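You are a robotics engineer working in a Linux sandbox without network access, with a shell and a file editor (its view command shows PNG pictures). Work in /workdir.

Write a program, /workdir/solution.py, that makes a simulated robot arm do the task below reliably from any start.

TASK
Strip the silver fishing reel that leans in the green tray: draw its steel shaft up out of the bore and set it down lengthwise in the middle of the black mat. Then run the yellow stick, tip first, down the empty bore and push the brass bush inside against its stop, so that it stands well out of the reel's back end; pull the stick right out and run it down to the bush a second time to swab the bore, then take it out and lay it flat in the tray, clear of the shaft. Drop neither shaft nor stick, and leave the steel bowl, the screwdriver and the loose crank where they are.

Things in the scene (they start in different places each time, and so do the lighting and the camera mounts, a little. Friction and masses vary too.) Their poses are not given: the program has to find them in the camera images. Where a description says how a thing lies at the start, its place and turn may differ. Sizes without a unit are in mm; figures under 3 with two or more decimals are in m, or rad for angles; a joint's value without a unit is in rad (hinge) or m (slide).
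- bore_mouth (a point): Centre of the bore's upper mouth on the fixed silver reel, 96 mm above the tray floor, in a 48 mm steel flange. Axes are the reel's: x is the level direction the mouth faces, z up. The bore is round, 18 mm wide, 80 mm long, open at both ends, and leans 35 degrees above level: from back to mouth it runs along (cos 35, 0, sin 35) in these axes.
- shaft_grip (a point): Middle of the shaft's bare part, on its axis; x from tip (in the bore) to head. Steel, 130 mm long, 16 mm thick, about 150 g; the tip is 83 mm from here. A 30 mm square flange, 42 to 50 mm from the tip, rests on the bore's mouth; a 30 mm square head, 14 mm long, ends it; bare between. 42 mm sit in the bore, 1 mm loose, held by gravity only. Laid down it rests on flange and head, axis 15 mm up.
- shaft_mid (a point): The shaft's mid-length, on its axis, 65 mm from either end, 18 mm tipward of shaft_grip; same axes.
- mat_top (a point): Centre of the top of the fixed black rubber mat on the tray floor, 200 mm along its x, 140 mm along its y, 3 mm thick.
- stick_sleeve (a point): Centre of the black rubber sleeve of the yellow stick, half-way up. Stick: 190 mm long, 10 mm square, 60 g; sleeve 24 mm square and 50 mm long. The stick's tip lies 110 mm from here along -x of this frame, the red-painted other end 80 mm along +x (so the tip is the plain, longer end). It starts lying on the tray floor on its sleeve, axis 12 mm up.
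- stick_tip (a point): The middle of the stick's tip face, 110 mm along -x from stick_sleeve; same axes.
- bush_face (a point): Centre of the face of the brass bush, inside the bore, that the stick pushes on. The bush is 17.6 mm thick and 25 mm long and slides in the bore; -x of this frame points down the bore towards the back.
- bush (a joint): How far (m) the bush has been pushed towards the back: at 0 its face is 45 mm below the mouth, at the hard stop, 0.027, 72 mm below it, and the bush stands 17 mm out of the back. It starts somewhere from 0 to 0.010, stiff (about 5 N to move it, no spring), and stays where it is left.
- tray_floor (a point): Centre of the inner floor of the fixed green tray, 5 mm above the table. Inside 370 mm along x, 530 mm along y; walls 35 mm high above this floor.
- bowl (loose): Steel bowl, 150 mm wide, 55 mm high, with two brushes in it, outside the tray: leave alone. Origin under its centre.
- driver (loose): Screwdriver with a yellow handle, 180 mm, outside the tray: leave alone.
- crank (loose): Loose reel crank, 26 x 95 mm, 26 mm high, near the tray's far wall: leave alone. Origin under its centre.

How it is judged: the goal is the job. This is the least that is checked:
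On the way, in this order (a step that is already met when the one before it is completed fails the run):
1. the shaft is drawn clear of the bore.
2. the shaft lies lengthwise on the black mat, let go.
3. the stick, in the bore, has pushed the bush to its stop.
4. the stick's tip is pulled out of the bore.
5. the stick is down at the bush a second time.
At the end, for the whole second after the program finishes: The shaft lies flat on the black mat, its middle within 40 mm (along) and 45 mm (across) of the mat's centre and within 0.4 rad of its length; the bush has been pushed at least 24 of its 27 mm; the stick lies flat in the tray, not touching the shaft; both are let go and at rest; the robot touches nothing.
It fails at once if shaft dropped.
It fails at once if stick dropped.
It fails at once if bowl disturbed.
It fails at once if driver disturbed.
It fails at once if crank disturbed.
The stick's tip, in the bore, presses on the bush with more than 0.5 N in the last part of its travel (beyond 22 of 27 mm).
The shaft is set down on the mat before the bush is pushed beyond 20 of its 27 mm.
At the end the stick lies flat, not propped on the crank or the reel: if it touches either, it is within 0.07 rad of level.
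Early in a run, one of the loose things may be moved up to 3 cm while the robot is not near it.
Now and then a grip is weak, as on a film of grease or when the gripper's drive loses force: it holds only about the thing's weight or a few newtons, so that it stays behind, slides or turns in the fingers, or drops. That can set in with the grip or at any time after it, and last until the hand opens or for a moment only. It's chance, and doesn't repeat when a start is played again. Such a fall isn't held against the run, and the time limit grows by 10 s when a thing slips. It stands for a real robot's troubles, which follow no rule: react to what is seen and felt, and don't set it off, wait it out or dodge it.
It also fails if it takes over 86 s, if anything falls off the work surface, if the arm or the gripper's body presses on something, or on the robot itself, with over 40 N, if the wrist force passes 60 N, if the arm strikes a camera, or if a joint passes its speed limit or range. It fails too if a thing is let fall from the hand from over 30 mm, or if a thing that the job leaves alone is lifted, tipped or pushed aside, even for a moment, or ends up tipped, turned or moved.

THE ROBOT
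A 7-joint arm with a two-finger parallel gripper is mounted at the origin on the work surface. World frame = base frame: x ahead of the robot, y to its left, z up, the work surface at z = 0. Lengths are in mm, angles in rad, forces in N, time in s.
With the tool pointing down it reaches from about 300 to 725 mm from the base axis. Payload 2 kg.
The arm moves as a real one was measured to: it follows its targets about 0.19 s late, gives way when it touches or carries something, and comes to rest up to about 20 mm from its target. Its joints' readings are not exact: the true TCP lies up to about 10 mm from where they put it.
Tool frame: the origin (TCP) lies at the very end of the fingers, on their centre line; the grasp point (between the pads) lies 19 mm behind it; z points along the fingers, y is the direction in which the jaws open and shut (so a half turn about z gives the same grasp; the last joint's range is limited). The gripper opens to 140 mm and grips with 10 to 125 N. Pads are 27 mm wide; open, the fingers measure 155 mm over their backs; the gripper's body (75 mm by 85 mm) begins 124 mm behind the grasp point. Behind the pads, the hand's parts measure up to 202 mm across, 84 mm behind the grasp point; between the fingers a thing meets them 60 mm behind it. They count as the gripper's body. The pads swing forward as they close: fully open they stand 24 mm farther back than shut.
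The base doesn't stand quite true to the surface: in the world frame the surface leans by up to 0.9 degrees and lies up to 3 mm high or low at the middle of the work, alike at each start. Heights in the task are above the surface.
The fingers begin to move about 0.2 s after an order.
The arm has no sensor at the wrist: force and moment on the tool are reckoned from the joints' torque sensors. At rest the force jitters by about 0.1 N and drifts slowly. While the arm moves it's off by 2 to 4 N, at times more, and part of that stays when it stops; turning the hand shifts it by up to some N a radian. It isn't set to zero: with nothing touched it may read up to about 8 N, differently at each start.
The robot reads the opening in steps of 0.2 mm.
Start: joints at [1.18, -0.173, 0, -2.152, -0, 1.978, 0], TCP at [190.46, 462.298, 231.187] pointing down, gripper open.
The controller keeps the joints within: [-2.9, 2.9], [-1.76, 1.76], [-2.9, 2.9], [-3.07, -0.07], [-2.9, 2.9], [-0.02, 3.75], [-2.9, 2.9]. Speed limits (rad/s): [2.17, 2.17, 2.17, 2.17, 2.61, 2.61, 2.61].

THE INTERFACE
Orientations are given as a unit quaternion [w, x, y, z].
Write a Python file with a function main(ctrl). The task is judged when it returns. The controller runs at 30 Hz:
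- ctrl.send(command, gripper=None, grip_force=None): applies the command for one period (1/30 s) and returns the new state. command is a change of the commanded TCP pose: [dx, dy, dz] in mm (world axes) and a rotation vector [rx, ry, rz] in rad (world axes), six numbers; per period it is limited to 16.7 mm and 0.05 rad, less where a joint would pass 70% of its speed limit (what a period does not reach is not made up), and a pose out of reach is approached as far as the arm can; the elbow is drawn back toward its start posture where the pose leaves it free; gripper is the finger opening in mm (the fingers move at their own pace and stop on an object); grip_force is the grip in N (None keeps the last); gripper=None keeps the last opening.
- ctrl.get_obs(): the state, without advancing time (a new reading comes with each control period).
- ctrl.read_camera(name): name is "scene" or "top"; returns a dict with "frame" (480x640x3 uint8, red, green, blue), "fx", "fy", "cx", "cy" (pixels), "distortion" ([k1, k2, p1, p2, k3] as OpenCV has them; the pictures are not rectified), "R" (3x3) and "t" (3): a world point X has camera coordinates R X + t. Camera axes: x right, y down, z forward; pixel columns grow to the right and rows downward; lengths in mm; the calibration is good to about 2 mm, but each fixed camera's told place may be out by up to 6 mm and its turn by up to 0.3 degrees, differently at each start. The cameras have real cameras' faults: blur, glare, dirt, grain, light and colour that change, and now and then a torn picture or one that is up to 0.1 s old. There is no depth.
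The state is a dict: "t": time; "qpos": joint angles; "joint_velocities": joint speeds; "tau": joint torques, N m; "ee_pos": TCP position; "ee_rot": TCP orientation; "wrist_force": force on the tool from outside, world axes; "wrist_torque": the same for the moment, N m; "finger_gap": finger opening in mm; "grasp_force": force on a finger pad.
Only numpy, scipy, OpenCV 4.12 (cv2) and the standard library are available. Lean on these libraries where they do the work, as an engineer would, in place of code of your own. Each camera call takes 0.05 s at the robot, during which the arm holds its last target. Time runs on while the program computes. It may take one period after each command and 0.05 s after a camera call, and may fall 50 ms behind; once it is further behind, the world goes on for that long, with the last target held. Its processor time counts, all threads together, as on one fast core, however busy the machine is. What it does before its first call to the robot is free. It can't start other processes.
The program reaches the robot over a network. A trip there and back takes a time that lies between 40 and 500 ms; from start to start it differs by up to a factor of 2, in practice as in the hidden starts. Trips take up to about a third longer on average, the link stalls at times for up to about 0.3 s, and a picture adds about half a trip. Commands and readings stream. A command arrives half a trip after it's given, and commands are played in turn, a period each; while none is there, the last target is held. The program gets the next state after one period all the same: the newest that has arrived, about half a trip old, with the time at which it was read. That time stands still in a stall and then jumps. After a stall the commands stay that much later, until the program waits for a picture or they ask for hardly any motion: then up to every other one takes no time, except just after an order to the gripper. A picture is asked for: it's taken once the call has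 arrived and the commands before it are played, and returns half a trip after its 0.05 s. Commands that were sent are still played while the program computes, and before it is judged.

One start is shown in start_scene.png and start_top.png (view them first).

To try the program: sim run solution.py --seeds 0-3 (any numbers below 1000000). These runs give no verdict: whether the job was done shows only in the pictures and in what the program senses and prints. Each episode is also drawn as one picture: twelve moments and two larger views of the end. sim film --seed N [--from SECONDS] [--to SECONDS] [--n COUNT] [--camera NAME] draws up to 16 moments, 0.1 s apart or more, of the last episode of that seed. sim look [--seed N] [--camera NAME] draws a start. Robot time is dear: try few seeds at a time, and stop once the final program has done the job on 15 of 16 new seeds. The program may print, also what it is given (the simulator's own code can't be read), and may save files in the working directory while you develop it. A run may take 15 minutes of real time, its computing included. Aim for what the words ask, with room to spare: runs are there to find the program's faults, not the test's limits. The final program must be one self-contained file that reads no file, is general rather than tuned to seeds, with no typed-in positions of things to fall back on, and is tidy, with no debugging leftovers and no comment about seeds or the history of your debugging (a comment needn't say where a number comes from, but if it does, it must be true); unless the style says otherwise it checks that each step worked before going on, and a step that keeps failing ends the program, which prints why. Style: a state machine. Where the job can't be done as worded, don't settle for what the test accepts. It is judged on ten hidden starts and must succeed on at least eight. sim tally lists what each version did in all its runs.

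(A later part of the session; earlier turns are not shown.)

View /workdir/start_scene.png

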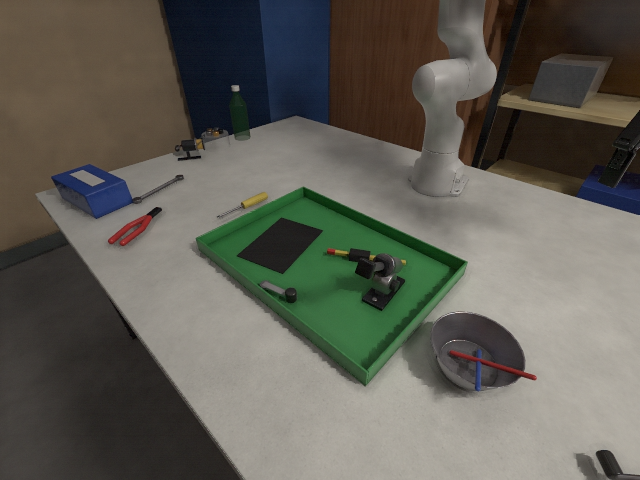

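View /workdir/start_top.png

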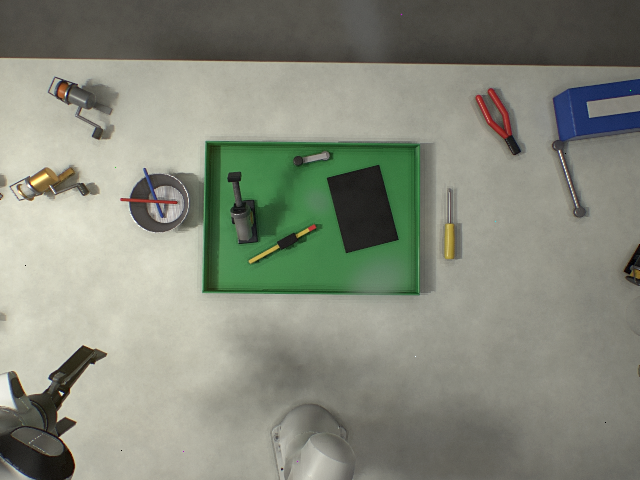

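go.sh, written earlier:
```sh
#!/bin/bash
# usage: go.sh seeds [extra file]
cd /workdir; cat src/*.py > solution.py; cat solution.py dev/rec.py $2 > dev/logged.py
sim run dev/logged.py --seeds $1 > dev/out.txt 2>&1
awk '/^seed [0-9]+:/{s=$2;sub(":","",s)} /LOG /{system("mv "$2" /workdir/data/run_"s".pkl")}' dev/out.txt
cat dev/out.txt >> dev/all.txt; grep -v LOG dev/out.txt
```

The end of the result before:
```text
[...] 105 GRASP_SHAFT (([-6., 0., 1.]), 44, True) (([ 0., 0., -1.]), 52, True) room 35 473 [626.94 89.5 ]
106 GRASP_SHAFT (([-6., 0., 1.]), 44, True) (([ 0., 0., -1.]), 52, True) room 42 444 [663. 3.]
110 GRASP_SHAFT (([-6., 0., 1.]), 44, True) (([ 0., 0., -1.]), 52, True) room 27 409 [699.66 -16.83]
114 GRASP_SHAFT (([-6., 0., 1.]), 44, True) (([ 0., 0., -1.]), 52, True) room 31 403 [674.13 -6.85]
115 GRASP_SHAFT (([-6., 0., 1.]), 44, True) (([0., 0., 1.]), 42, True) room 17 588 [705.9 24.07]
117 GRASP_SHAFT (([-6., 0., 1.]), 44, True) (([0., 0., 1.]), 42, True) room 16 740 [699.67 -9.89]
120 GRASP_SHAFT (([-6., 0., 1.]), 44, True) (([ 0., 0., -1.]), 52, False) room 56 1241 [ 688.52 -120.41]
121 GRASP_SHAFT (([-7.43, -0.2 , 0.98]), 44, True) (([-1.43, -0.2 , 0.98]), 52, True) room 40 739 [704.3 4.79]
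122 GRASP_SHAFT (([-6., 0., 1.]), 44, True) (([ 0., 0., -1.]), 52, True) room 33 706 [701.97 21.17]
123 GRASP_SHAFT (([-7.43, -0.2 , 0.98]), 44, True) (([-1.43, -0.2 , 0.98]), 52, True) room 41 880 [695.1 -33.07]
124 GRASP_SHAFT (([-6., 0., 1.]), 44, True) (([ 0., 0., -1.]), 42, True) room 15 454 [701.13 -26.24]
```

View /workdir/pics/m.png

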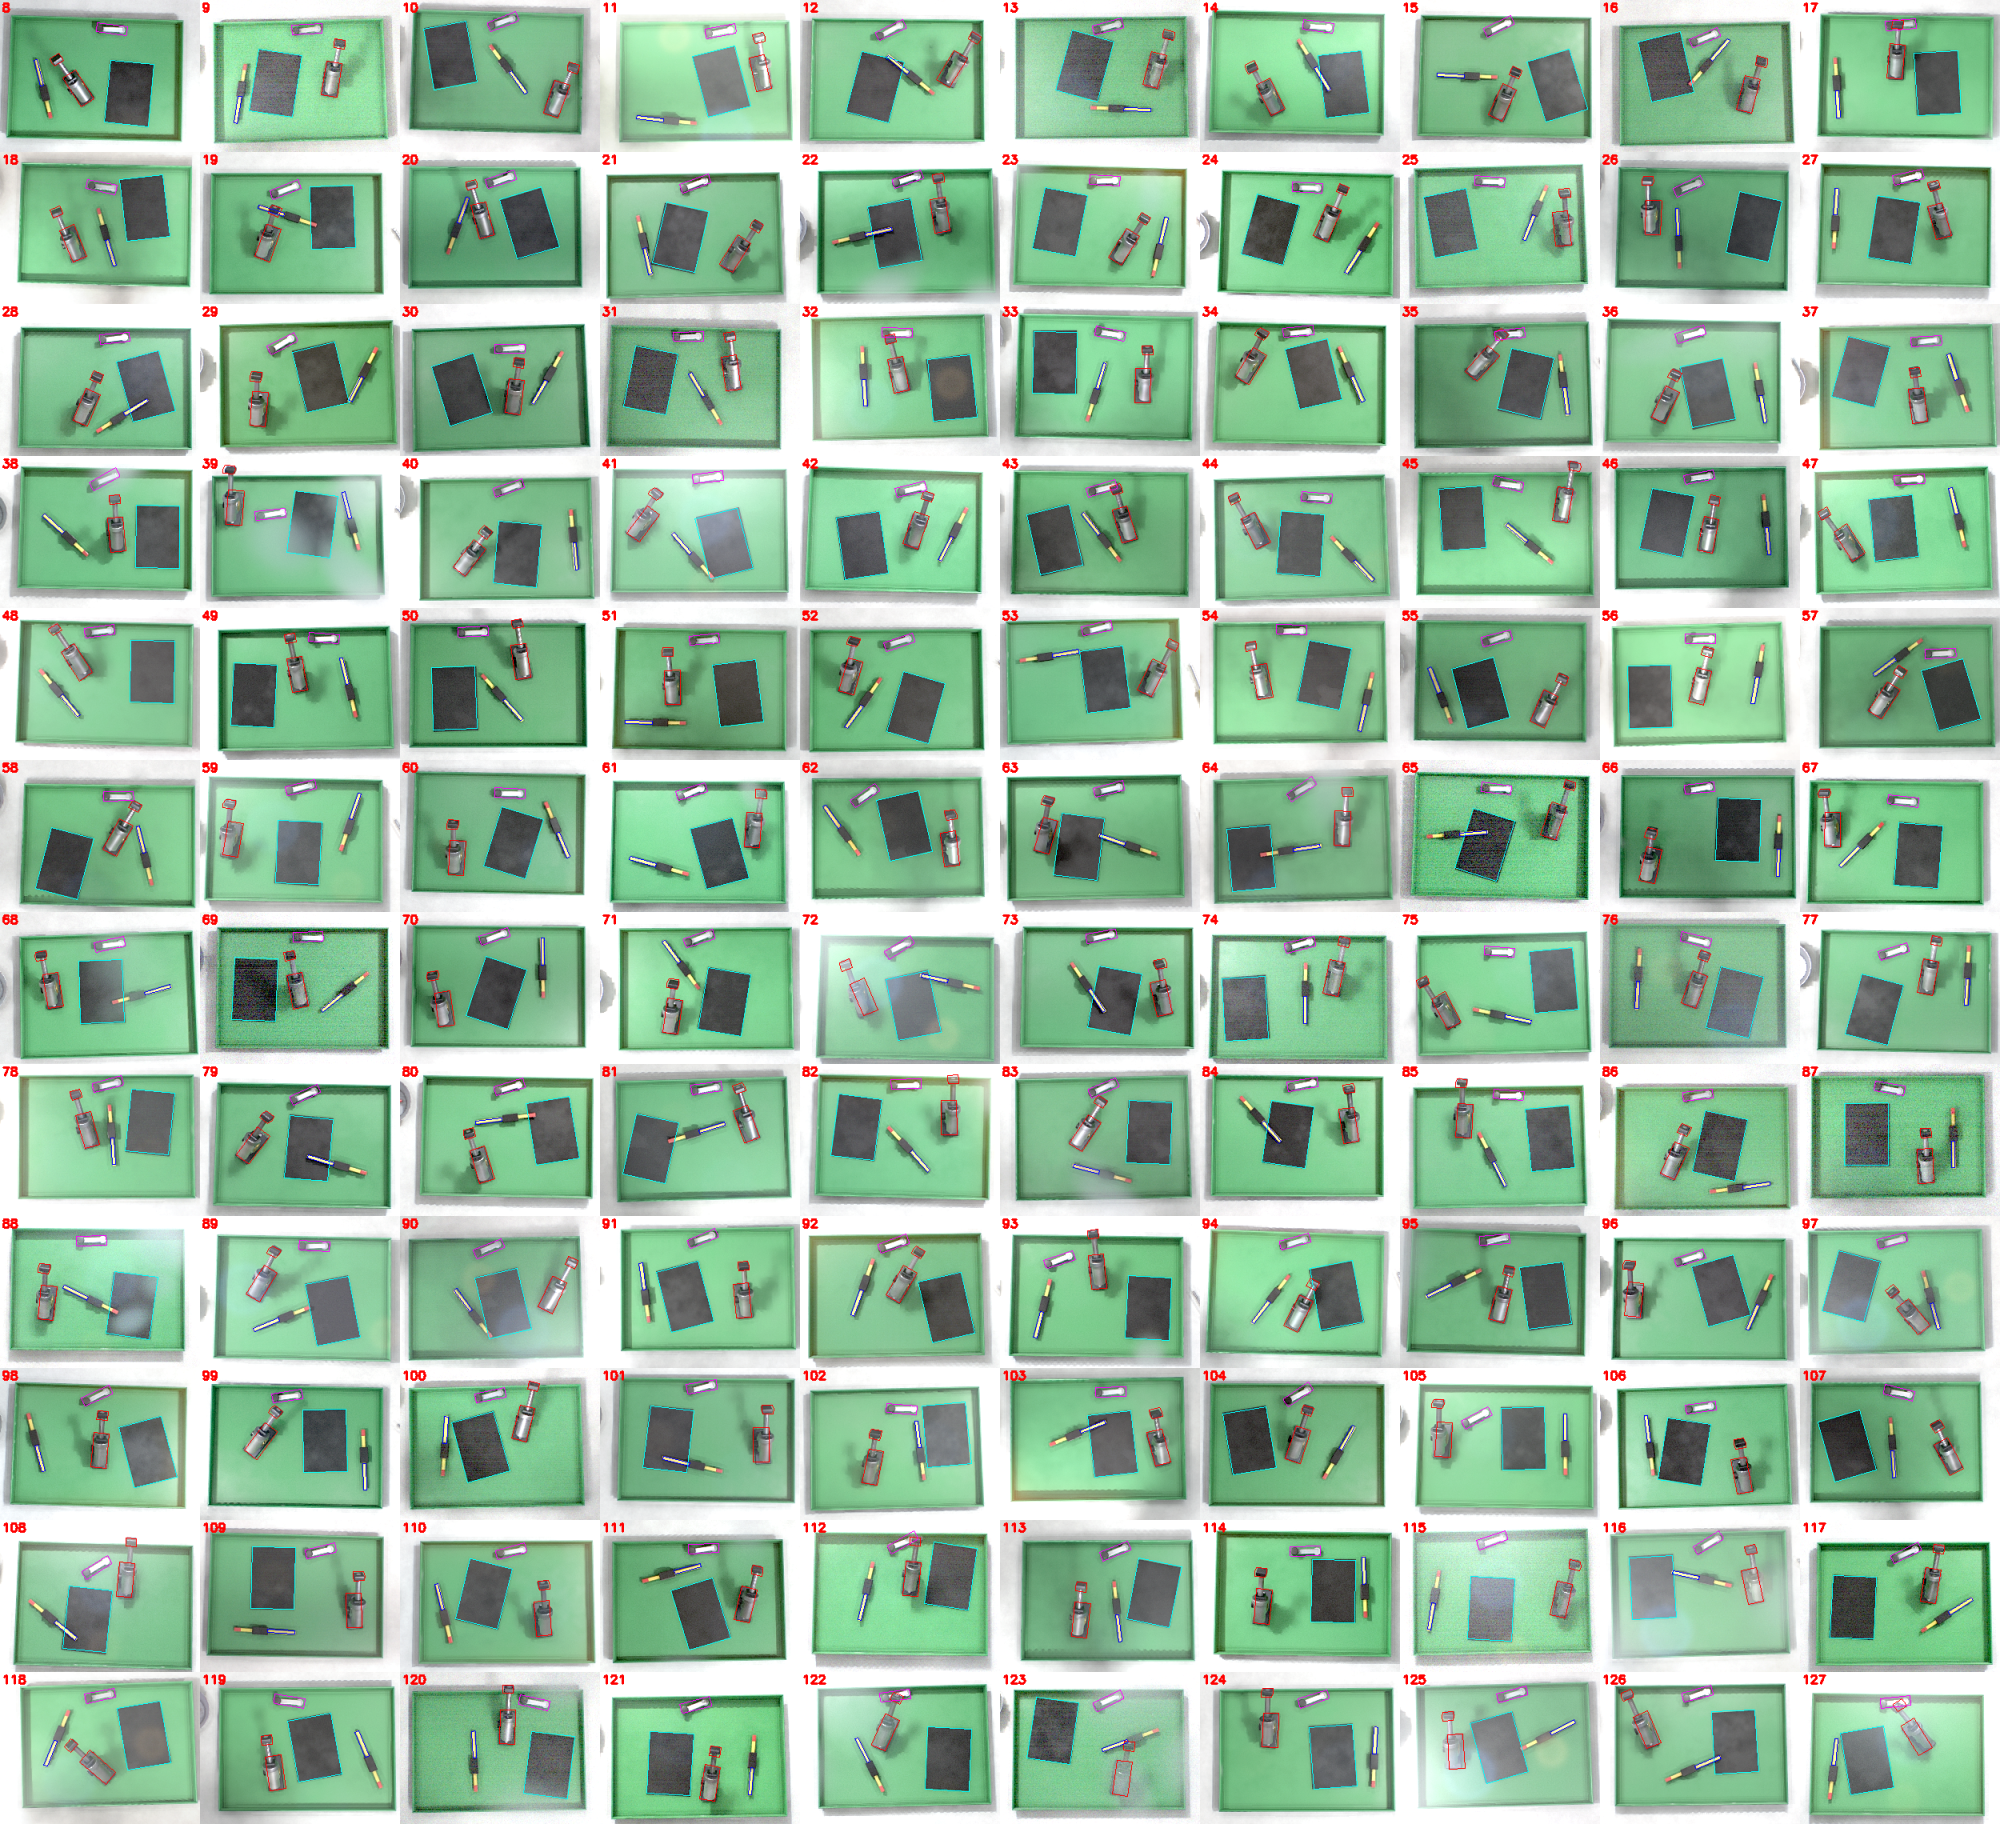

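```bash
cd /workdir; python3 - <<'E'
import sys,re;sys.path.insert(0,'dev');from ed import Ed
with Ed('a_geometry.py') as e:
    e.r("pose[1, 0], pose[0, 0]","pose[..., 1, 0], pose[..., 0, 0]");e.r("np.arctan2(pose[1, 3], pose[0, 3])","np.arctan2(pose[..., 1, 3], pose[..., 0, 3])")
with Ed('c_arm.py') as e:
    e.r("wrap(bearing(pose) - heading(pose))","wrist_angle(pose)")
    e.r('''def joints_for(''','''def wrist_angle(pose):
    """The last joint's angle, if the tool points down and has this pose's place and heading."""
    return wrap(bearing(pose) - heading(pose))


def joints_for(''')
with Ed('d_plan.py') as e:
    e.r("- poses[:, 0, 0])","- 5 * poses[:, 0, 0])  # the head away from the robot saves a turn")
    e.d('floor_places','''
def floor_places(tray, obstacles, tool, wrist, hold, to_regrasp):
    """Poses for the held stick on the open tray floor, best first: roomy, and near the tool and its wrist angle."""
    places = carry(tray, grid(np.arange(-140, 141, 20), np.arange(-220, 221, 20), [THE_STICK.rest]))
    places = places[(clearance(places[:, None], obstacles) > 28) & (norm(places, axis=1) < 680)]
    poses = pose_grid(places, [tray @ turn(z=angle) for angle in np.radians(np.arange(0, 360, 15))])
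    poses = poses[abs(wrist_angle(poses @ hold)) < 2.3]
    if to_regrasp:
        poses = poses[abs(wrist_angle(poses)) < 2.1]
    room = clearance(carry(poses, footprint(THE_STICK)), obstacles)
    flanges = carry(poses @ hold, [[0, 0, -TOOL_LENGTH]])[:, 0, :2]
    effort = (norm(poses[:, :2, 3] - tool[:2, 3], axis=1) / 60 + 3 * abs(wrist_angle(poses @ hold) - wrist)
              + (norm(flanges, axis=1) - 660).clip(0) / 5)
    order = np.argsort(effort - room.clip(max=30))
    return poses[order[room[order] > 5]]
''')
with Ed('e_job.py') as e:
    e.r("wrap(bearing(stick) - heading(stick))","wrist_angle(stick)")
    e.r("*self.obstacles(THE_STICK)], self.held_pose))",'''*self.obstacles(THE_STICK)], self.arm.pose,
                              self.arm.obs["qpos"][6], self.hold, to_regrasp=self.strokes < STROKES))''')
E
cat > dev/brief.sh <<'E'
#!/bin/bash
grep -v '^        ' | grep -v 'printed:' | sed 's/peaks (.*limit)//' | awk '/^ +[0-9.]+ s  [A-Z_]+$/{printf "%s:%s ",$1,$3;n=1;next} {if(n)print "";n=0;print}' | sed 's/^ *//'
E
chmod +x dev/brief.sh; dev/go.sh 8,22,27,55,78,123 | dev/brief.sh
```

```text
seed 8: ran (63.06 s, 1.97 s of it while the program computed)
: {'wrist_N': 19.27, 'joint_speed': 0.5}
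0.0:SURVEY 0.8:GRASP_SHAFT 8.9:DRAW_SHAFT 10.8:LAY_SHAFT 18.4:INSPECT 
22.0 s  the shaft is 6 mm along and 5 mm across from the mat's middle, 0.02 rad askew
22.0:GRASP_STICK 28.8:CARRY_STICK 34.8:ENTER_BORE 37.9:PUSH_BUSH 
40.9 s  stroke 1: stop felt 73.2 mm below the mouth
40.9:WITHDRAW 43.4:ENTER_BORE 46.0:PUSH_BUSH 
48.8 s  stroke 2: stop felt 73.1 mm below the mouth
48.8:WITHDRAW 51.2:LAY_STICK 57.5:INSPECT 
61.4 s  the shaft is 6 mm along and 6 mm across from the mat's middle, 0.02 rad askew
61.4 s  done: shaft on the mat, bush at its stop, bore swabbed, stick in the tray
qmin [-0.17 -0.77 -0.89 -2.71 -0.09  1.73 -1.59] qmax [ 1.18  0.49  0.23 -1.63  1.35  2.92  2.08]
seed 22: ran (76.05 s, 2.76 s of it while the program computed)
: {'wrist_N': 26.77, 'joint_speed': 0.55}
0.0:SURVEY 0.9:GRASP_STICK 10.5:LAY_STICK 18.1:INSPECT 
21.1 s  the shaft is 68 mm along and -152 mm across from the mat's middle, 0.01 rad askew
21.1:GRASP_SHAFT 27.0:DRAW_SHAFT 28.9:LAY_SHAFT 35.1:INSPECT 
37.8 s  the shaft is -3 mm along and -0 mm across from the mat's middle, 0.01 rad askew
37.8:GRASP_STICK 43.5:CARRY_STICK 48.6:ENTER_BORE 52.3:PUSH_BUSH 
54.7 s  stroke 1: stop felt 73.7 mm below the mouth
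54.7:WITHDRAW 57.2:ENTER_BORE 59.1:PUSH_BUSH 
61.8 s  stroke 2: stop felt 73.6 mm below the mouth
61.8:WITHDRAW 64.1:LAY_STICK 71.5:INSPECT 
74.4 s  the shaft is -3 mm along and -0 mm across from the mat's middle, 0.01 rad askew
74.4 s  done: shaft on the mat, bush at its stop, bore swabbed, stick in the tray
qmin [-0.26 -0.69 -0.48 -2.65 -0.1   1.93 -1.59] qmax [ 1.18  0.27  0.26 -1.96  1.15  2.92  0.  ]
seed 27: ran (62.86 s, 1.94 s of it while the program computed)
: {'wrist_N': 17.95, 'joint_speed': 0.48}
0.0:SURVEY 0.9:GRASP_SHAFT 8.5:DRAW_SHAFT 10.3:LAY_SHAFT 17.3:INSPECT 
21.2 s  the shaft is 3 mm along and 2 mm across from the mat's middle, 0.01 rad askew
21.2:GRASP_STICK 27.4:CARRY_STICK 32.4:ENTER_BORE 36.1:PUSH_BUSH 
39.8 s  stroke 1: stop felt 71.5 mm below the mouth
39.8:WITHDRAW 42.1:ENTER_BORE 44.2:PUSH_BUSH 
47.0 s  stroke 2: stop felt 73.0 mm below the mouth
47.0:WITHDRAW 49.3:LAY_STICK 57.3:INSPECT 
61.1 s  the shaft is 3 mm along and 2 mm across from the mat's middle, 0.01 rad askew
61.1 s  done: shaft on the mat, bush at its stop, bore swabbed, stick in the tray
qmin [-0.23 -0.68 -1.14 -2.7  -0.18  1.72 -1.44] qmax [ 1.18  0.43  0.22 -1.54  1.34  2.85  2.07]
seed 55: ran (77.73 s, 2.6 s of it while the program computed)
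: {'wrist_N': 22.72, 'joint_speed': 0.69}
0.0:SURVEY 0.9:GRASP_SHAFT 8.3:DRAW_SHAFT 10.6:LAY_SHAFT 17.7:INSPECT 
21.2 s  the shaft is -1 mm along and 2 mm across from the mat's middle, 0.02 rad askew
21.2:GRASP_STICK 28.5:LAY_STICK 35.5:INSPECT 
38.9 s  the shaft is -1 mm along and 2 mm across from the mat's middle, 0.00 rad askew
38.9:GRASP_STICK 45.1:CARRY_STICK 50.2:ENTER_BORE 53.6:PUSH_BUSH 
56.2 s  stroke 1: stop felt 72.2 mm below the mouth
56.2:WITHDRAW 58.8:ENTER_BORE 61.6:PUSH_BUSH 
64.5 s  stroke 2: stop felt 72.3 mm below the mouth
64.5:WITHDRAW 67.2:LAY_STICK 73.2:INSPECT 
75.9 s  the shaft is -1 mm along and 1 mm across from the mat's middle, 0.01 rad askew
75.9 s  done: shaft on the mat, bush at its stop, bore swabbed, stick in the tray
qmin [-0.95 -0.96 -0.34 -2.93 -0.63  1.86 -2.04] qmax [ 1.18  0.42  0.65 -1.69  0.37  3.45  1.37]
seed 78: ran (53.72 s, 1.81 s of it while the program computed)
: {'wrist_N': 20.69, 'joint_speed': 0.6}
0.0:SURVEY 0.8:GRASP_SHAFT 7.5:DRAW_SHAFT 9.1:LAY_SHAFT 15.0:INSPECT 
17.8 s  the shaft is 0 mm along and -2 mm across from the mat's middle, 0.00 rad askew
17.8:GRASP_STICK 23.5:CARRY_STICK 27.6:ENTER_BORE 30.9:PUSH_BUSH 
33.5 s  stroke 1: stop felt 72.8 mm below the mouth
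33.5:WITHDRAW 35.8:ENTER_BORE 37.8:PUSH_BUSH 
40.8 s  stroke 2: stop felt 73.3 mm below the mouth
40.8:WITHDRAW 43.3:LAY_STICK 49.2:INSPECT 
52.0 s  the shaft is -0 mm along and -2 mm across from the mat's middle, 0.00 rad askew
52.0 s  done: shaft on the mat, bush at its stop, bore swabbed, stick in the tray
qmin [-0.2  -0.73 -0.6  -2.68 -0.14  1.93 -1.39] qmax [ 1.18  0.45  0.1  -1.69  1.34  3.1   0.  ]
seed 123: ran (50.68 s, 3.19 s of it while the program computed)
: {'wrist_N': 8.17, 'joint_speed': 0.63}
0.0:SURVEY 0.8:GRASP_SHAFT 7.3:DRAW_SHAFT 9.0:LAY_SHAFT 
12.1 s  the shaft has moved in the fingers
17.3:INSPECT 
20.1 s  the shaft is -8 mm along and -6 mm across from the mat's middle, 0.05 rad askew
20.1:GRASP_STICK 
25.1 s  GRASP_STICK failed: the fingers cannot be made out
25.1:RECOVER 26.1:INSPECT 
28.5 s  the shaft is -8 mm along and -6 mm across from the mat's middle, 0.05 rad askew
28.5:GRASP_STICK 
33.0 s  GRASP_STICK failed: the fingers cannot be made out
33.0:RECOVER 34.0:INSPECT 
36.5 s  the shaft is -8 mm along and -6 mm across from the mat's middle, 0.05 rad askew
36.5:GRASP_STICK 
41.2 s  GRASP_STICK failed: the fingers cannot be made out
41.2:RECOVER 42.2:INSPECT 
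44.6 s  the shaft is -7 mm along and -6 mm across from the mat's middle, 0.05 rad askew
44.6:GRASP_STICK 
49.2 s  GRASP_STICK failed: the fingers cannot be made out
49.2 s  giving up: GRASP_STICK failed 4 times, last because the fingers cannot be made out
qmin [-0.38 -0.8  -0.34 -2.75 -0.31  1.57 -0.  ] qmax [ 1.18  0.62  0.11 -1.28  0.21  2.81  0.95]
seed 8 drawn, picture: /workdir/pics/film_24_8.png
seed 22 drawn, picture: /workdir/pics/film_24_22.png
seed 27 drawn, picture: /workdir/pics/film_24_27.png
seed 55 drawn, picture: /workdir/pics/film_24_55.png
seed 78 drawn, picture: /workdir/pics/film_24_78.png
seed 123 drawn, picture: /workdir/pics/film_24_123.png
6 run
```

```bash
cd /workdir; sed -n '/^seed 123:/,/INSPECT/p' dev/out.txt; grep fingers dev/out.txt | grep sup; cp data/run_123.pkl data/run_123a.pkl; python3 dev/show.py 123 0 26
```

View /workdir/pics/m.png

```text
seed 123: ran (50.68 s, 3.19 s of it while the program computed)
  peaks (forces smoothed over 0.04 s; joint_speed as a share of its limit): {'wrist_N': 8.17, 'joint_speed': 0.63}
  printed:
      0.0 s  SURVEY
    LOG /workdir/data/tmp_525118.pkl
      0.8 s  GRASP_SHAFT
            fingers True sup 0.54 [-8.85 -0.05 -8.01] cpu 0.15
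      7.3 s  DRAW_SHAFT
      9.0 s  LAY_SHAFT
            held True sup 0.15 moved [-6.11 -4.34 -8.49] [-0.    2.96 -0.57] tip [ 38.25 227.51  36.05] cpu 0.30
     12.1 s  the shaft has moved in the fingers
     17.3 s  INSPECT
            fingers True sup 0.73 [-6.38 -2.4  -5.41] cpu 0.19
            fingers True sup 0.70 [-6.75 -1.93 -5.28] cpu 0.04
            fingers False sup 0.29 [0. 0. 0.] cpu 0.11
            fingers True sup 0.31 [-4.18  3.93  2.66] cpu 0.11
            fingers True sup 0.59 [-10.26   0.35  -8.84] cpu 0.16
            fingers True sup 0.56 [-12.25   0.3   -6.87] cpu 0.06
            fingers True sup 0.56 [-2.48 -0.26 -6.56] cpu 0.18
            fingers True sup 0.51 [-4.01  0.54 -5.59] cpu 0.06
            fingers True sup 0.55 [-9.62 -2.37 -7.46] cpu 0.18
            fingers True sup 0.60 [-11.31  -0.45  -6.5 ] cpu 0.06
            fingers True sup 0.54 [-9.31 -1.15 -7.29] cpu 0.05
            fingers True sup 0.63 [-5.42 -6.24 -6.99] cpu 0.21
            fingers True sup 0.52 [-7.15 -4.99 -6.63] cpu 0.05
            fingers True sup 0.54 [-8.85 -0.05 -8.01] cpu 0.15
            fingers False sup 0.28 [-8.85 -0.05 -8.01] cpu 0.10
            fingers False sup 0.28 [-8.85 -0.05 -8.01] cpu 0.11
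            fingers False sup 0.26 [-8.85 -0.05 -8.01] cpu 0.11
            fingers False sup 0.26 [-8.85 -0.05 -8.01] cpu 0.11
            fingers False sup 0.26 [-8.85 -0.05 -8.01] cpu 0.14
            fingers False sup 0.27 [-8.85 -0.05 -8.01] cpu 0.12
            fingers False sup 0.26 [-8.85 -0.05 -8.01] cpu 0.12
            fingers False sup 0.28 [-8.85 -0.05 -8.01] cpu 0.11
```

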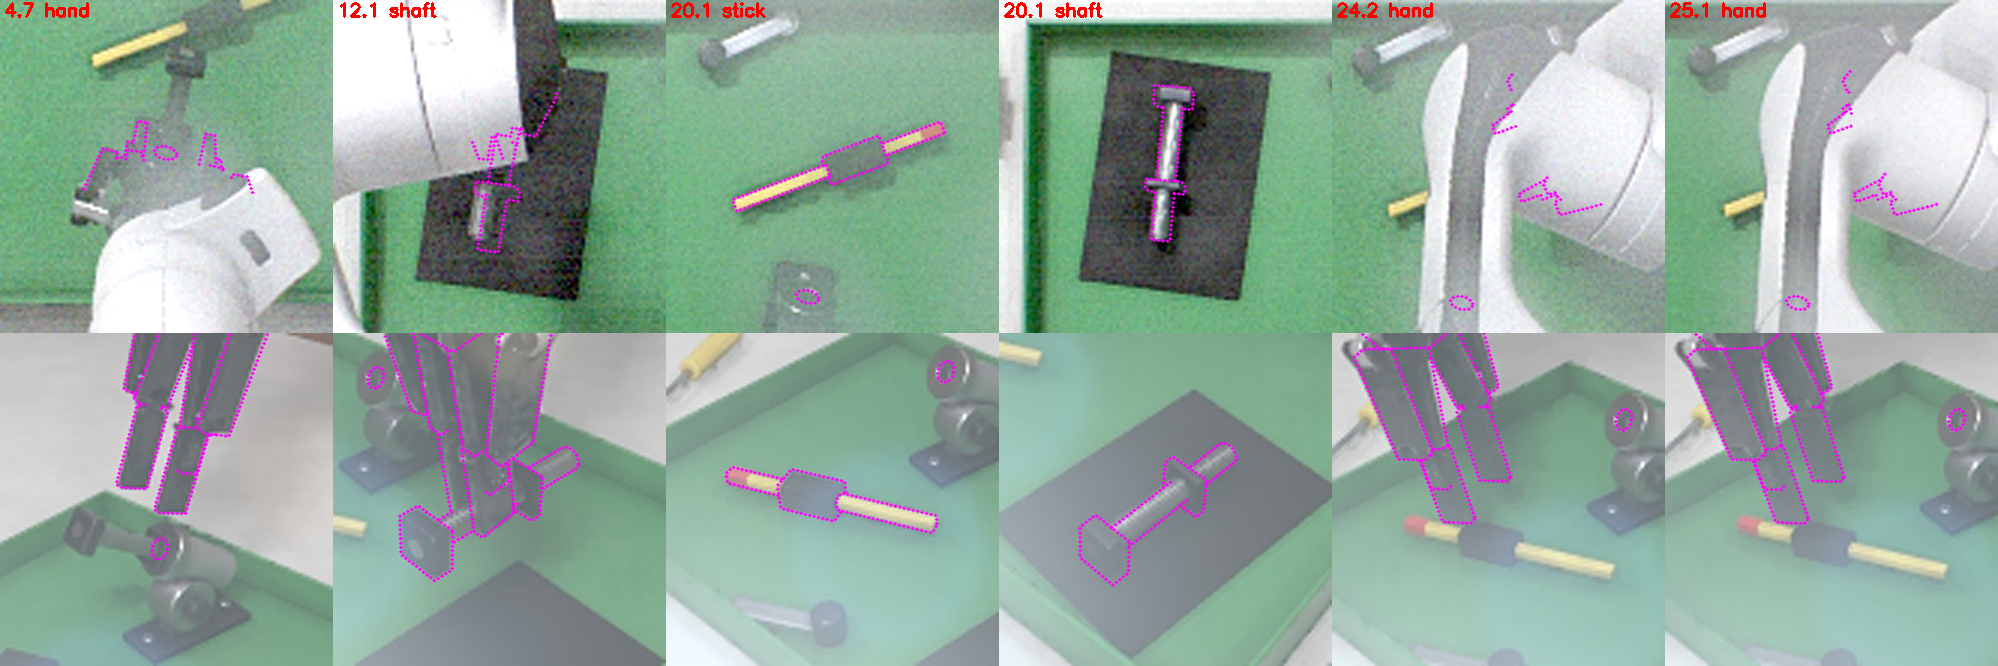

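```bash
cd /workdir; cp data/run_22.pkl data/run_22a.pkl; python3 dev/show.py 22 0 22; sed -i "s/,'room %.0f'%room/,'room %.0f'%room,'off %.0f'%mat_places(j.mat,j.obstacles(THE_SHAFT))[1][0]/" dev/dry.py; sed -i "s/j.stick_goal(20));/j.stick_goal(20)@b[0],0,b[0],False);/" dev/dry.py; cp pics/m.png pics/m2.png; OMP_NUM_THREADS=1 python3 dev/dry2.py 22 28 65 79 101 73 84 103 108 64 68 | awk '{print $1,$2,$3,$4,$5,$6}; match($0,/off [0-9]+/){print substr($0,RSTART,RLENGTH)}' | paste - -
```

View /workdir/pics/m2.png

```text
22 GRASP_STICK [0.48 0.07 0.06 0.22]	off 17
28 GRASP_STICK [0.37 0.05 0.05 0.17]	off 18
65 GRASP_STICK [0.32 0.05 0.05 0.17]	off 22
79 GRASP_STICK [0.32 0.05 0.04 0.17]	off 24
101 GRASP_STICK [0.33 0.05 0.04 0.16]	off 16
73 GRASP_SHAFT [0.35 0.05 0.06 0.19]	off 0
84 GRASP_SHAFT [0.39 0.05 0.05 0.17]	off 4
103 GRASP_SHAFT [0.48 0.05 0.05 0.17]	off 8
108 GRASP_SHAFT [0.31 0.05 0.04 0.17]	off 0
64 GRASP_SHAFT [0.34 0.05 0.05 0.2	off 0
68 GRASP_SHAFT [0.33 0.05 0.05 0.18]	off 0
```

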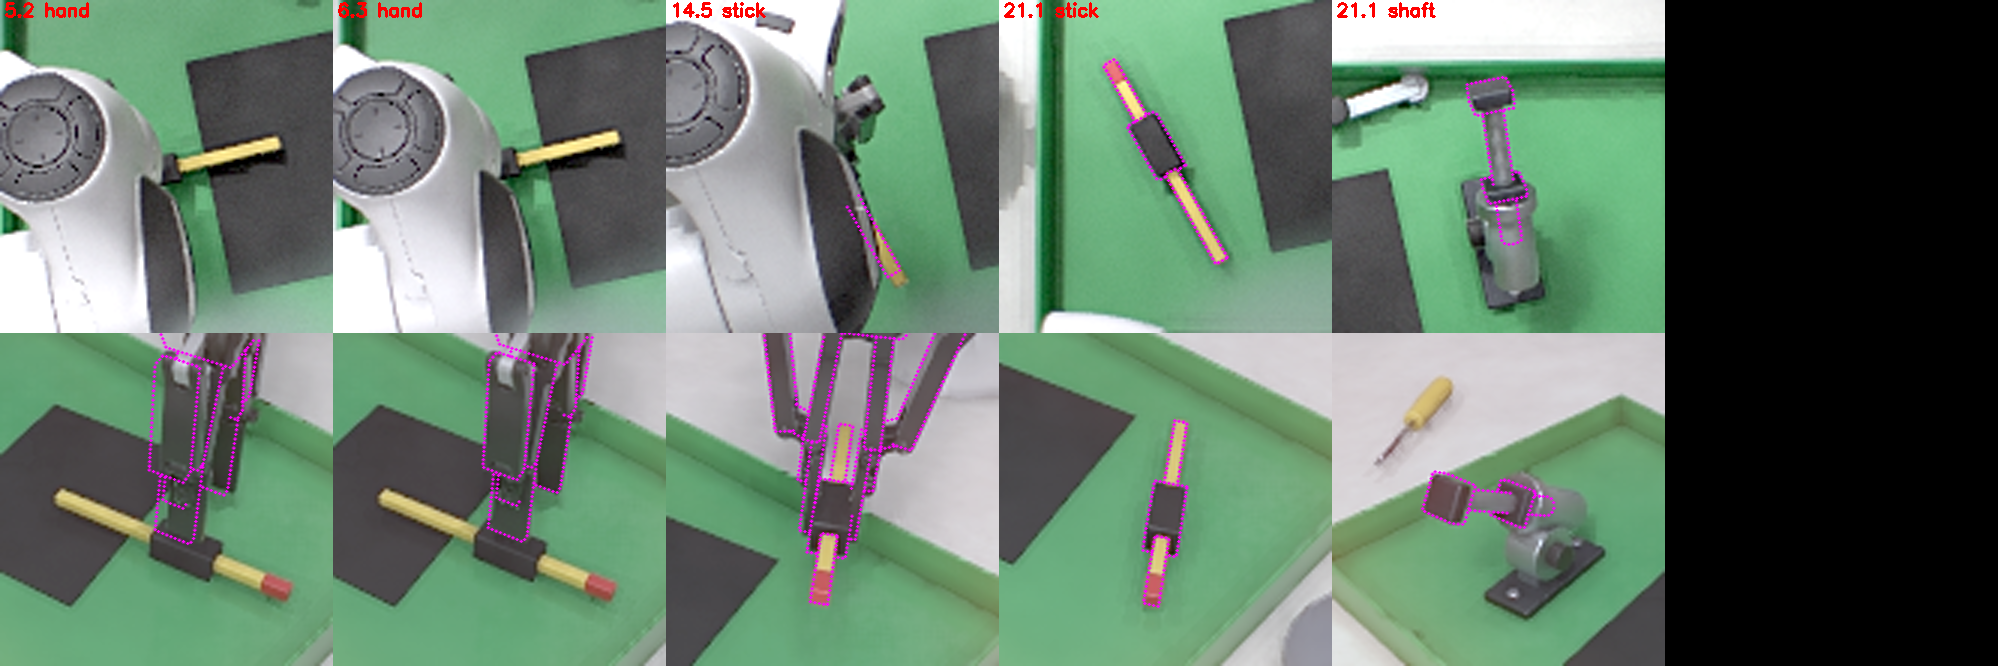

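```bash
cd /workdir; python3 - <<'E'
import pickle,numpy as np
for s in '0 1 2 3 4 8 22 27 55 78 123'.split():
    L=pickle.load(open(f'data/run_{s}.pkl','rb'));E=L['ev'];e=[e for e in E if e['kind']=='stick' and 'before' not in e][0]
    g=np.array([(x[0]['t'],x[0]['grasp_force'],x[0]['finger_gap']) for x in L['steps']]);w=g[(g[:,1]>.2)&(g[:,1]<25)&(np.roll(g[:,1],1)<25)&(np.roll(g[:,1],1)>.2)&(np.roll(g[:,1],-1)>.2)&(np.abs(np.roll(g[:,2],1)-g[:,2])<1)]
    print(s,(e['pose']-E[0]['poses']['stick'])[:2,3].round(),(E[-1]['crank']-E[0]['crank'])[:2,3].round(),w[:3,:2].round(1).tolist())
E
python3 - <<'E'
import sys,re;sys.path.insert(0,'dev');from ed import Ed
with Ed('b_vision.py') as e:
    e.d('light','''
    def haze_gain(self):
        """What glare and dirt take from the contrast, judged by how light the darkest spot nearby is."""
        darkest = cv2.erode(cv2.resize(self.colour, None, fx=0.25, fy=0.25, interpolation=cv2.INTER_AREA).min(2),
                            np.ones((11, 11), np.uint8))
        veil = (cv2.blur(darkest, (9, 9)) - 0.1).clip(0, 0.4)
        return cv2.resize((1 - veil) ** -2, self.colour.shape[1::-1])
''')
    e.r("-np.sqrt(self.light + 0.03)","-np.sqrt(self.colour[..., 1] + 0.03)")
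    e.d('mix','');e.r("self.mix(1, 0, -1)","self.colour[..., 0] - self.colour[..., 2]")
    e.r('''            result[rows] = fall(cue, rows)
''','''            result[rows] = fall(cue, rows)
        result[rows] *= view.at("haze_gain", pixels[rows].mean(1, keepdims=True))
''')
    e.r('''def find_fingers(''','''def follow_stick(views, last):
    """The lying stick, which may have been shifted a little since it was last seen and may be partly hidden."""
    steps = np.arange(-36, 37, 3)
    poses = last @ pose_grid(grid(steps, steps, [0]), [turn(z=angle) for angle in np.arange(-0.4, 0.41, 0.05)])
    pose, score = likeliest(views, STICK_PROBES, poses)
    return pose if score > likeliest(views, STICK_PROBES, last[None])[1] + 0.25 else last


def find_fingers(''')
with Ed('e_job.py') as e:
    e.r("        self.triangulated = False  # both cameras have seen the fingers\n","        self.calibrated = False  # the cameras have seen the fingers\n")
    e.r("        self.cameras = {}\n","        self.cameras, self.views = {}, []\n")
    e.r('''        return [View(self.cameras.setdefault(name, Camera(own[0])), [shot["frame"] for shot in own])
                for name, own in zip(CAMERAS, zip(*shots))]''','''        self.views = [View(self.cameras.setdefault(name, Camera(own[0])), [shot["frame"] for shot in own])
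                      for name, own in zip(CAMERAS, zip(*shots))]
        return self.views''')
    e.r("    GRASP_SHAFT = auto()","    CLEAR_MAT = auto()\n    GRASP_SHAFT = auto()")
    e.d('sight_fingers','''
    def sight_fingers(self, views):
        """Correct the arm's idea of where it is by where the cameras see the fingers. Says if they were seen.

        The first sighting is over the reel, where the leaning hand shows to both cameras. Elsewhere the
        wrist hides the fingers from above, so later ones only correct across the scene camera's line of sight.
        """
        parts, pose = self.arm.hand
        seen, support = find_fingers(views, parts, pose, 3 if self.calibrated else 9,
                                     [self.arm.forearm, *self.obstacles()])
        if support < 0.3:
            return False
        offset = minus(seen, pose)[:3]
        if self.calibrated:
            ray = minus(views[1].camera.pose, seen)[:3]
            offset -= ray * (offset @ ray) / (ray @ ray)
        self.arm.correct(offset)
        self.calibrated = True
        return True
''')
    a=e.t.index("        arm.open(opening, wait=False)");b=e.t.index("        arm.move(grasp @ shift(z=-40)")
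    e.t=e.t[:a]+"        self.hover(grasp, opening)\n"+e.t[b:]
    e.r('''    def pick(''','''    def hover(self, grasp, opening):
        """Stop short of a grasp with the fingers open, and check by sight where they are."""
        self.arm.open(opening, wait=False)
        self.travel(grasp @ shift(z=-APPROACH))
        if not (self.arm.settle(4, 1.0) or self.arm.settle(6, 3.0)):
            raise Fault("the arm does not get to its place")
        if not (self.sight_fingers(self.look()) or self.calibrated or self.sight_fingers(self.look(3))):
            raise Fault("the fingers cannot be made out")

    def pick(''')
    e.r('''[1][0] < 13
        return State.GRASP_SHAFT if mat_is_free else State.GRASP_STICK
''','''[1][0] < 19
        return State.GRASP_SHAFT if mat_is_free else State.CLEAR_MAT

    def clear_mat(self):
        """The stick reaches over the middle of the mat, so it is moved first."""
        self.hover(self.poses["shaft"] @ hold_at(0, 0.1, False), 44)
        return State.GRASP_STICK
''')
    e.r('''    def put(self, places):
        """Set the held thing down by touch at the first of the places in reach, let go and lift off."""
        arm, item, hold = self.arm, self.held, self.hold
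        place, arc = plan_landing(item, hold, places)
        self.travel(raised(arc[0], 150))
        arm.settle(6, 0.6)
        if self.sight_held() and has_moved(self.hold, hold):
            self.say(f"the {item.name} has moved in the fingers")
            place, arc = plan_landing(item, self.hold, [place, *places])
            self.travel(raised(arc[0], 150))
        arm.move(shift(z=20) @ arc[0], 220)
        arm.settle(5, 0.5)
        arm.tare()
        if not arm.press(-UP, 32, 25, 5):''','''    def put(self, find_places):
        """Carry the held thing to the best place in reach, look again, set it down by touch and let go."""
        arm, item, hold, stick = self.arm, self.held, self.hold, self.poses["stick"]
        place, arc = plan_landing(item, hold, find_places())
        self.travel(raised(arc[0], LOOK_HEIGHT))
        arm.settle(8, 0.5)
        if self.sight_held() and has_moved(self.hold, hold, 12):
            self.say(f"the {item.name} has moved in the fingers")
        else:
            self.hold = hold
        if item is THE_SHAFT:
            self.poses["stick"] = follow_stick(self.views, stick)
        if self.hold is not hold or self.poses["stick"] is not stick:
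            place, arc = plan_landing(item, self.hold, find_places())
            self.travel(raised(shift(z=25) @ arc[0], LOOK_HEIGHT))
        arm.move(shift(z=20) @ arc[0], 240)
        arm.settle(7, 0.4)
        arm.tare()
        if not arm.press(-UP, 40, 30, 5):''')
    e.r("def has_moved(a, b):","def has_moved(a, b, distance=7.0):");e.r("norm(step[:3]) > 7 or","norm(step[:3]) > distance or")
    e.r("STROKES = 2\n","LOOK_HEIGHT = 140.0  # of the tool, for the look at what it holds before setting it down\nSTROKES = 2\n")
    e.r("self.put(mat_places","self.put(lambda: mat_places");e.r("self.put(floor_places","self.put(lambda: floor_places")
    e.r("                              self.arm.obs[\"qpos\"][6], self.hold","                                      self.arm.obs[\"qpos\"][6], self.hold")
    e.r('''0 < TIME_LIMIT - self.arm.obs["t"] < 5''','''self.arm.obs["t"] > TIME_LIMIT - 6.5''')
    e.r('''        self.arm.travel(goal, TRAVEL_HEIGHT + (25 if self.held else 0 if occupied else -40))''','''        height = TRAVEL_HEIGHT + (15 if self.held else 0 if occupied else -40)
        step = minus(goal, self.arm.goal)
        self.arm.travel(goal, height if norm(step[:2]) > 45 or abs(step[5]) > 0.4 else goal[2, 3])''')
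    e.r("self.arm.settle(1.2 if near else 2.5, 0.8)","self.arm.settle(1.8 if near else 2.5, 0.7)")
    e.r("[0] + 10, 22, 7)","[0] + 8, 25, 7)");e.r("depth, 35, limit","depth, 42, limit");e.r("tip[0], 65, 25","tip[0], 80, 25")
E
cat src/*.py > solution.py; sed -i 's/if not first: j.arm.bias/j.calibrated=not first\n            if not first: j.arm.bias/' dev/replay.py; sed -i "s/^for s in sys.argv/_f=fit\ndef fit(*a,**k):\n    r=_f(*a,**k);print('%.2f'%r[1],end=' ');return r\nfor s in sys.argv/" dev/replay.py; OMP_NUM_THREADS=1 python3 dev/replay.py 123a | head -4;  OMP_NUM_THREADS=1 python3 dev/replay.py 0a 1
```

```text
0 [  3. -17.] [0. 0.] [[12.8, 14.9], [12.8, 13.6]]
1 [ 23. -10.] [2. 0.] []
2 [15. 10.] [0. 0.] []
3 [21. -8.] [0. 0.] []
4 [18. -9.] [0. 0.] []
8 [16.  3.] [0. 0.] []
22 [-12.  26.] [ 1. -1.] [[8.4, 5.3], [8.5, 3.9], [8.5, 3.5]]
27 [ 13. -26.] [0. 0.] [[27.5, 12.6], [27.6, 11.4], [27.6, 10.8]]
55 [-10.  16.] [-1.  1.] []
78 [  3. -17.] [0. 0.] []
123 [17. -3.] [-1. -2.] []
0.60 123a 4.7 hand True True [-8.1  0.8 -6.7] was [-8.1  0.7 -6.4] 0.17
0.79 0.66 0.23 123a 12.1 shaft True [-6.4 -3.5 -8.2  0.3  2.4 -0.8] was [-6.6 -3.5 -8.5  0.4  2.9 -0.6] 0.35
0.41 123a 24.2 hand False True [-8.4  0.3 -8. ] was [-8.8  0.7 -8.1] 0.06
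0.45 123a 25.1 hand False True [-8.6 -0.2 -8.1] was [-8.8 -0.1 -8. ] 0.06
0.59 0a 4.3 hand True True [-5.4 -4.5 -4.9] was [-6.4 -4.8 -3.5] 0.22
0.77 0.75 0.77 0a 11.3 shaft True [-1.   1.9 -1.9  0.  -0.1  0.1] was [ 3.9  5.2 -3.4 -4.3 16.1  0.1] 0.24
0.58 0a 21.4 hand False True [-7.4 -2.4 -3.1] was [-7.1 -0.5 -3.2] 0.06
0.75 0a 29.8 stick True [ 4.  -2.5  0.6 -0.4  0.3  0.4] was [ 3.9 -2.6  0.4 -0.4  0.3  0.5] 0.05
0.82 0a 31.5 stick True [-0.5 -1.2 -0.7  0.1  0.2 -0.2] was [-0.7 -1.2 -0.8  0.1  0.4 -0.2] 0.04
0.72 0a 39.1 stick True [ 0.1  0.9  0.5  0.   0.1 -0. ] was [ 0.   0.9  0.2 -0.  -0.   0. ] 0.04
0.70 0a 46.5 stick True [ 0.2  1.1  0.6 -0.   0.2  0. ] was [ 0.1  1.   0.4 -0.1  0.1  0.2] 0.04
0.90 0a 49.6 stick True [ 0.6  3.   3.1  0.6 -2.1  0.3] was [ 0.3  2.5  2.7  0.5 -1.9  0.1] 0.04
0.75 1 4.5 hand True True [-9.6  2.1 -7.9] was [-9.5  2.3 -7.6] 0.19
0.86 1 12.4 shaft True [-4.7 -4.  -0.8  0.1  1.5 -0. ] was [-4.7 -4.  -0.8  0.1  1.5 -0. ] 0.06
0.39 1 21.4 hand False True [-9.3 -0.9 -8. ] was [-9.2 -0.8 -8.2] 0.05
0.57 0.58 0.57 1 28.2 stick True [-2.5  2.7 -3.8 -0.3  0.2  0.3] was [-2.5  2.8 -3.8 -0.4  0.2  0.3] 0.23
0.55 0.62 0.55 1 29.8 stick True [-1.7  0.9 -1.4 -0.2  0.1  0.1] was [-1.8  0.9 -1.4 -0.2  0.2  0.1] 0.23
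0.66 1 37.0 stick True [-0.3 -1.1 -0.7 -0.2  1.4 -0.8] was [-0.2 -1.  -0.6 -0.2  1.3 -0.7] 0.05
0.66 1 44.5 stick True [ 0.5  0.7  1.   0.2  0.5 -0.6] was [ 0.5  0.7  0.9  0.2  0.5 -0.6] 0.04
0.83 1 47.4 stick True [-2.7 -3.1  1.2 -0.3  1.1  0.6] was [-2.7 -3.   1.3 -0.3  1.1  0.6] 0.04
```

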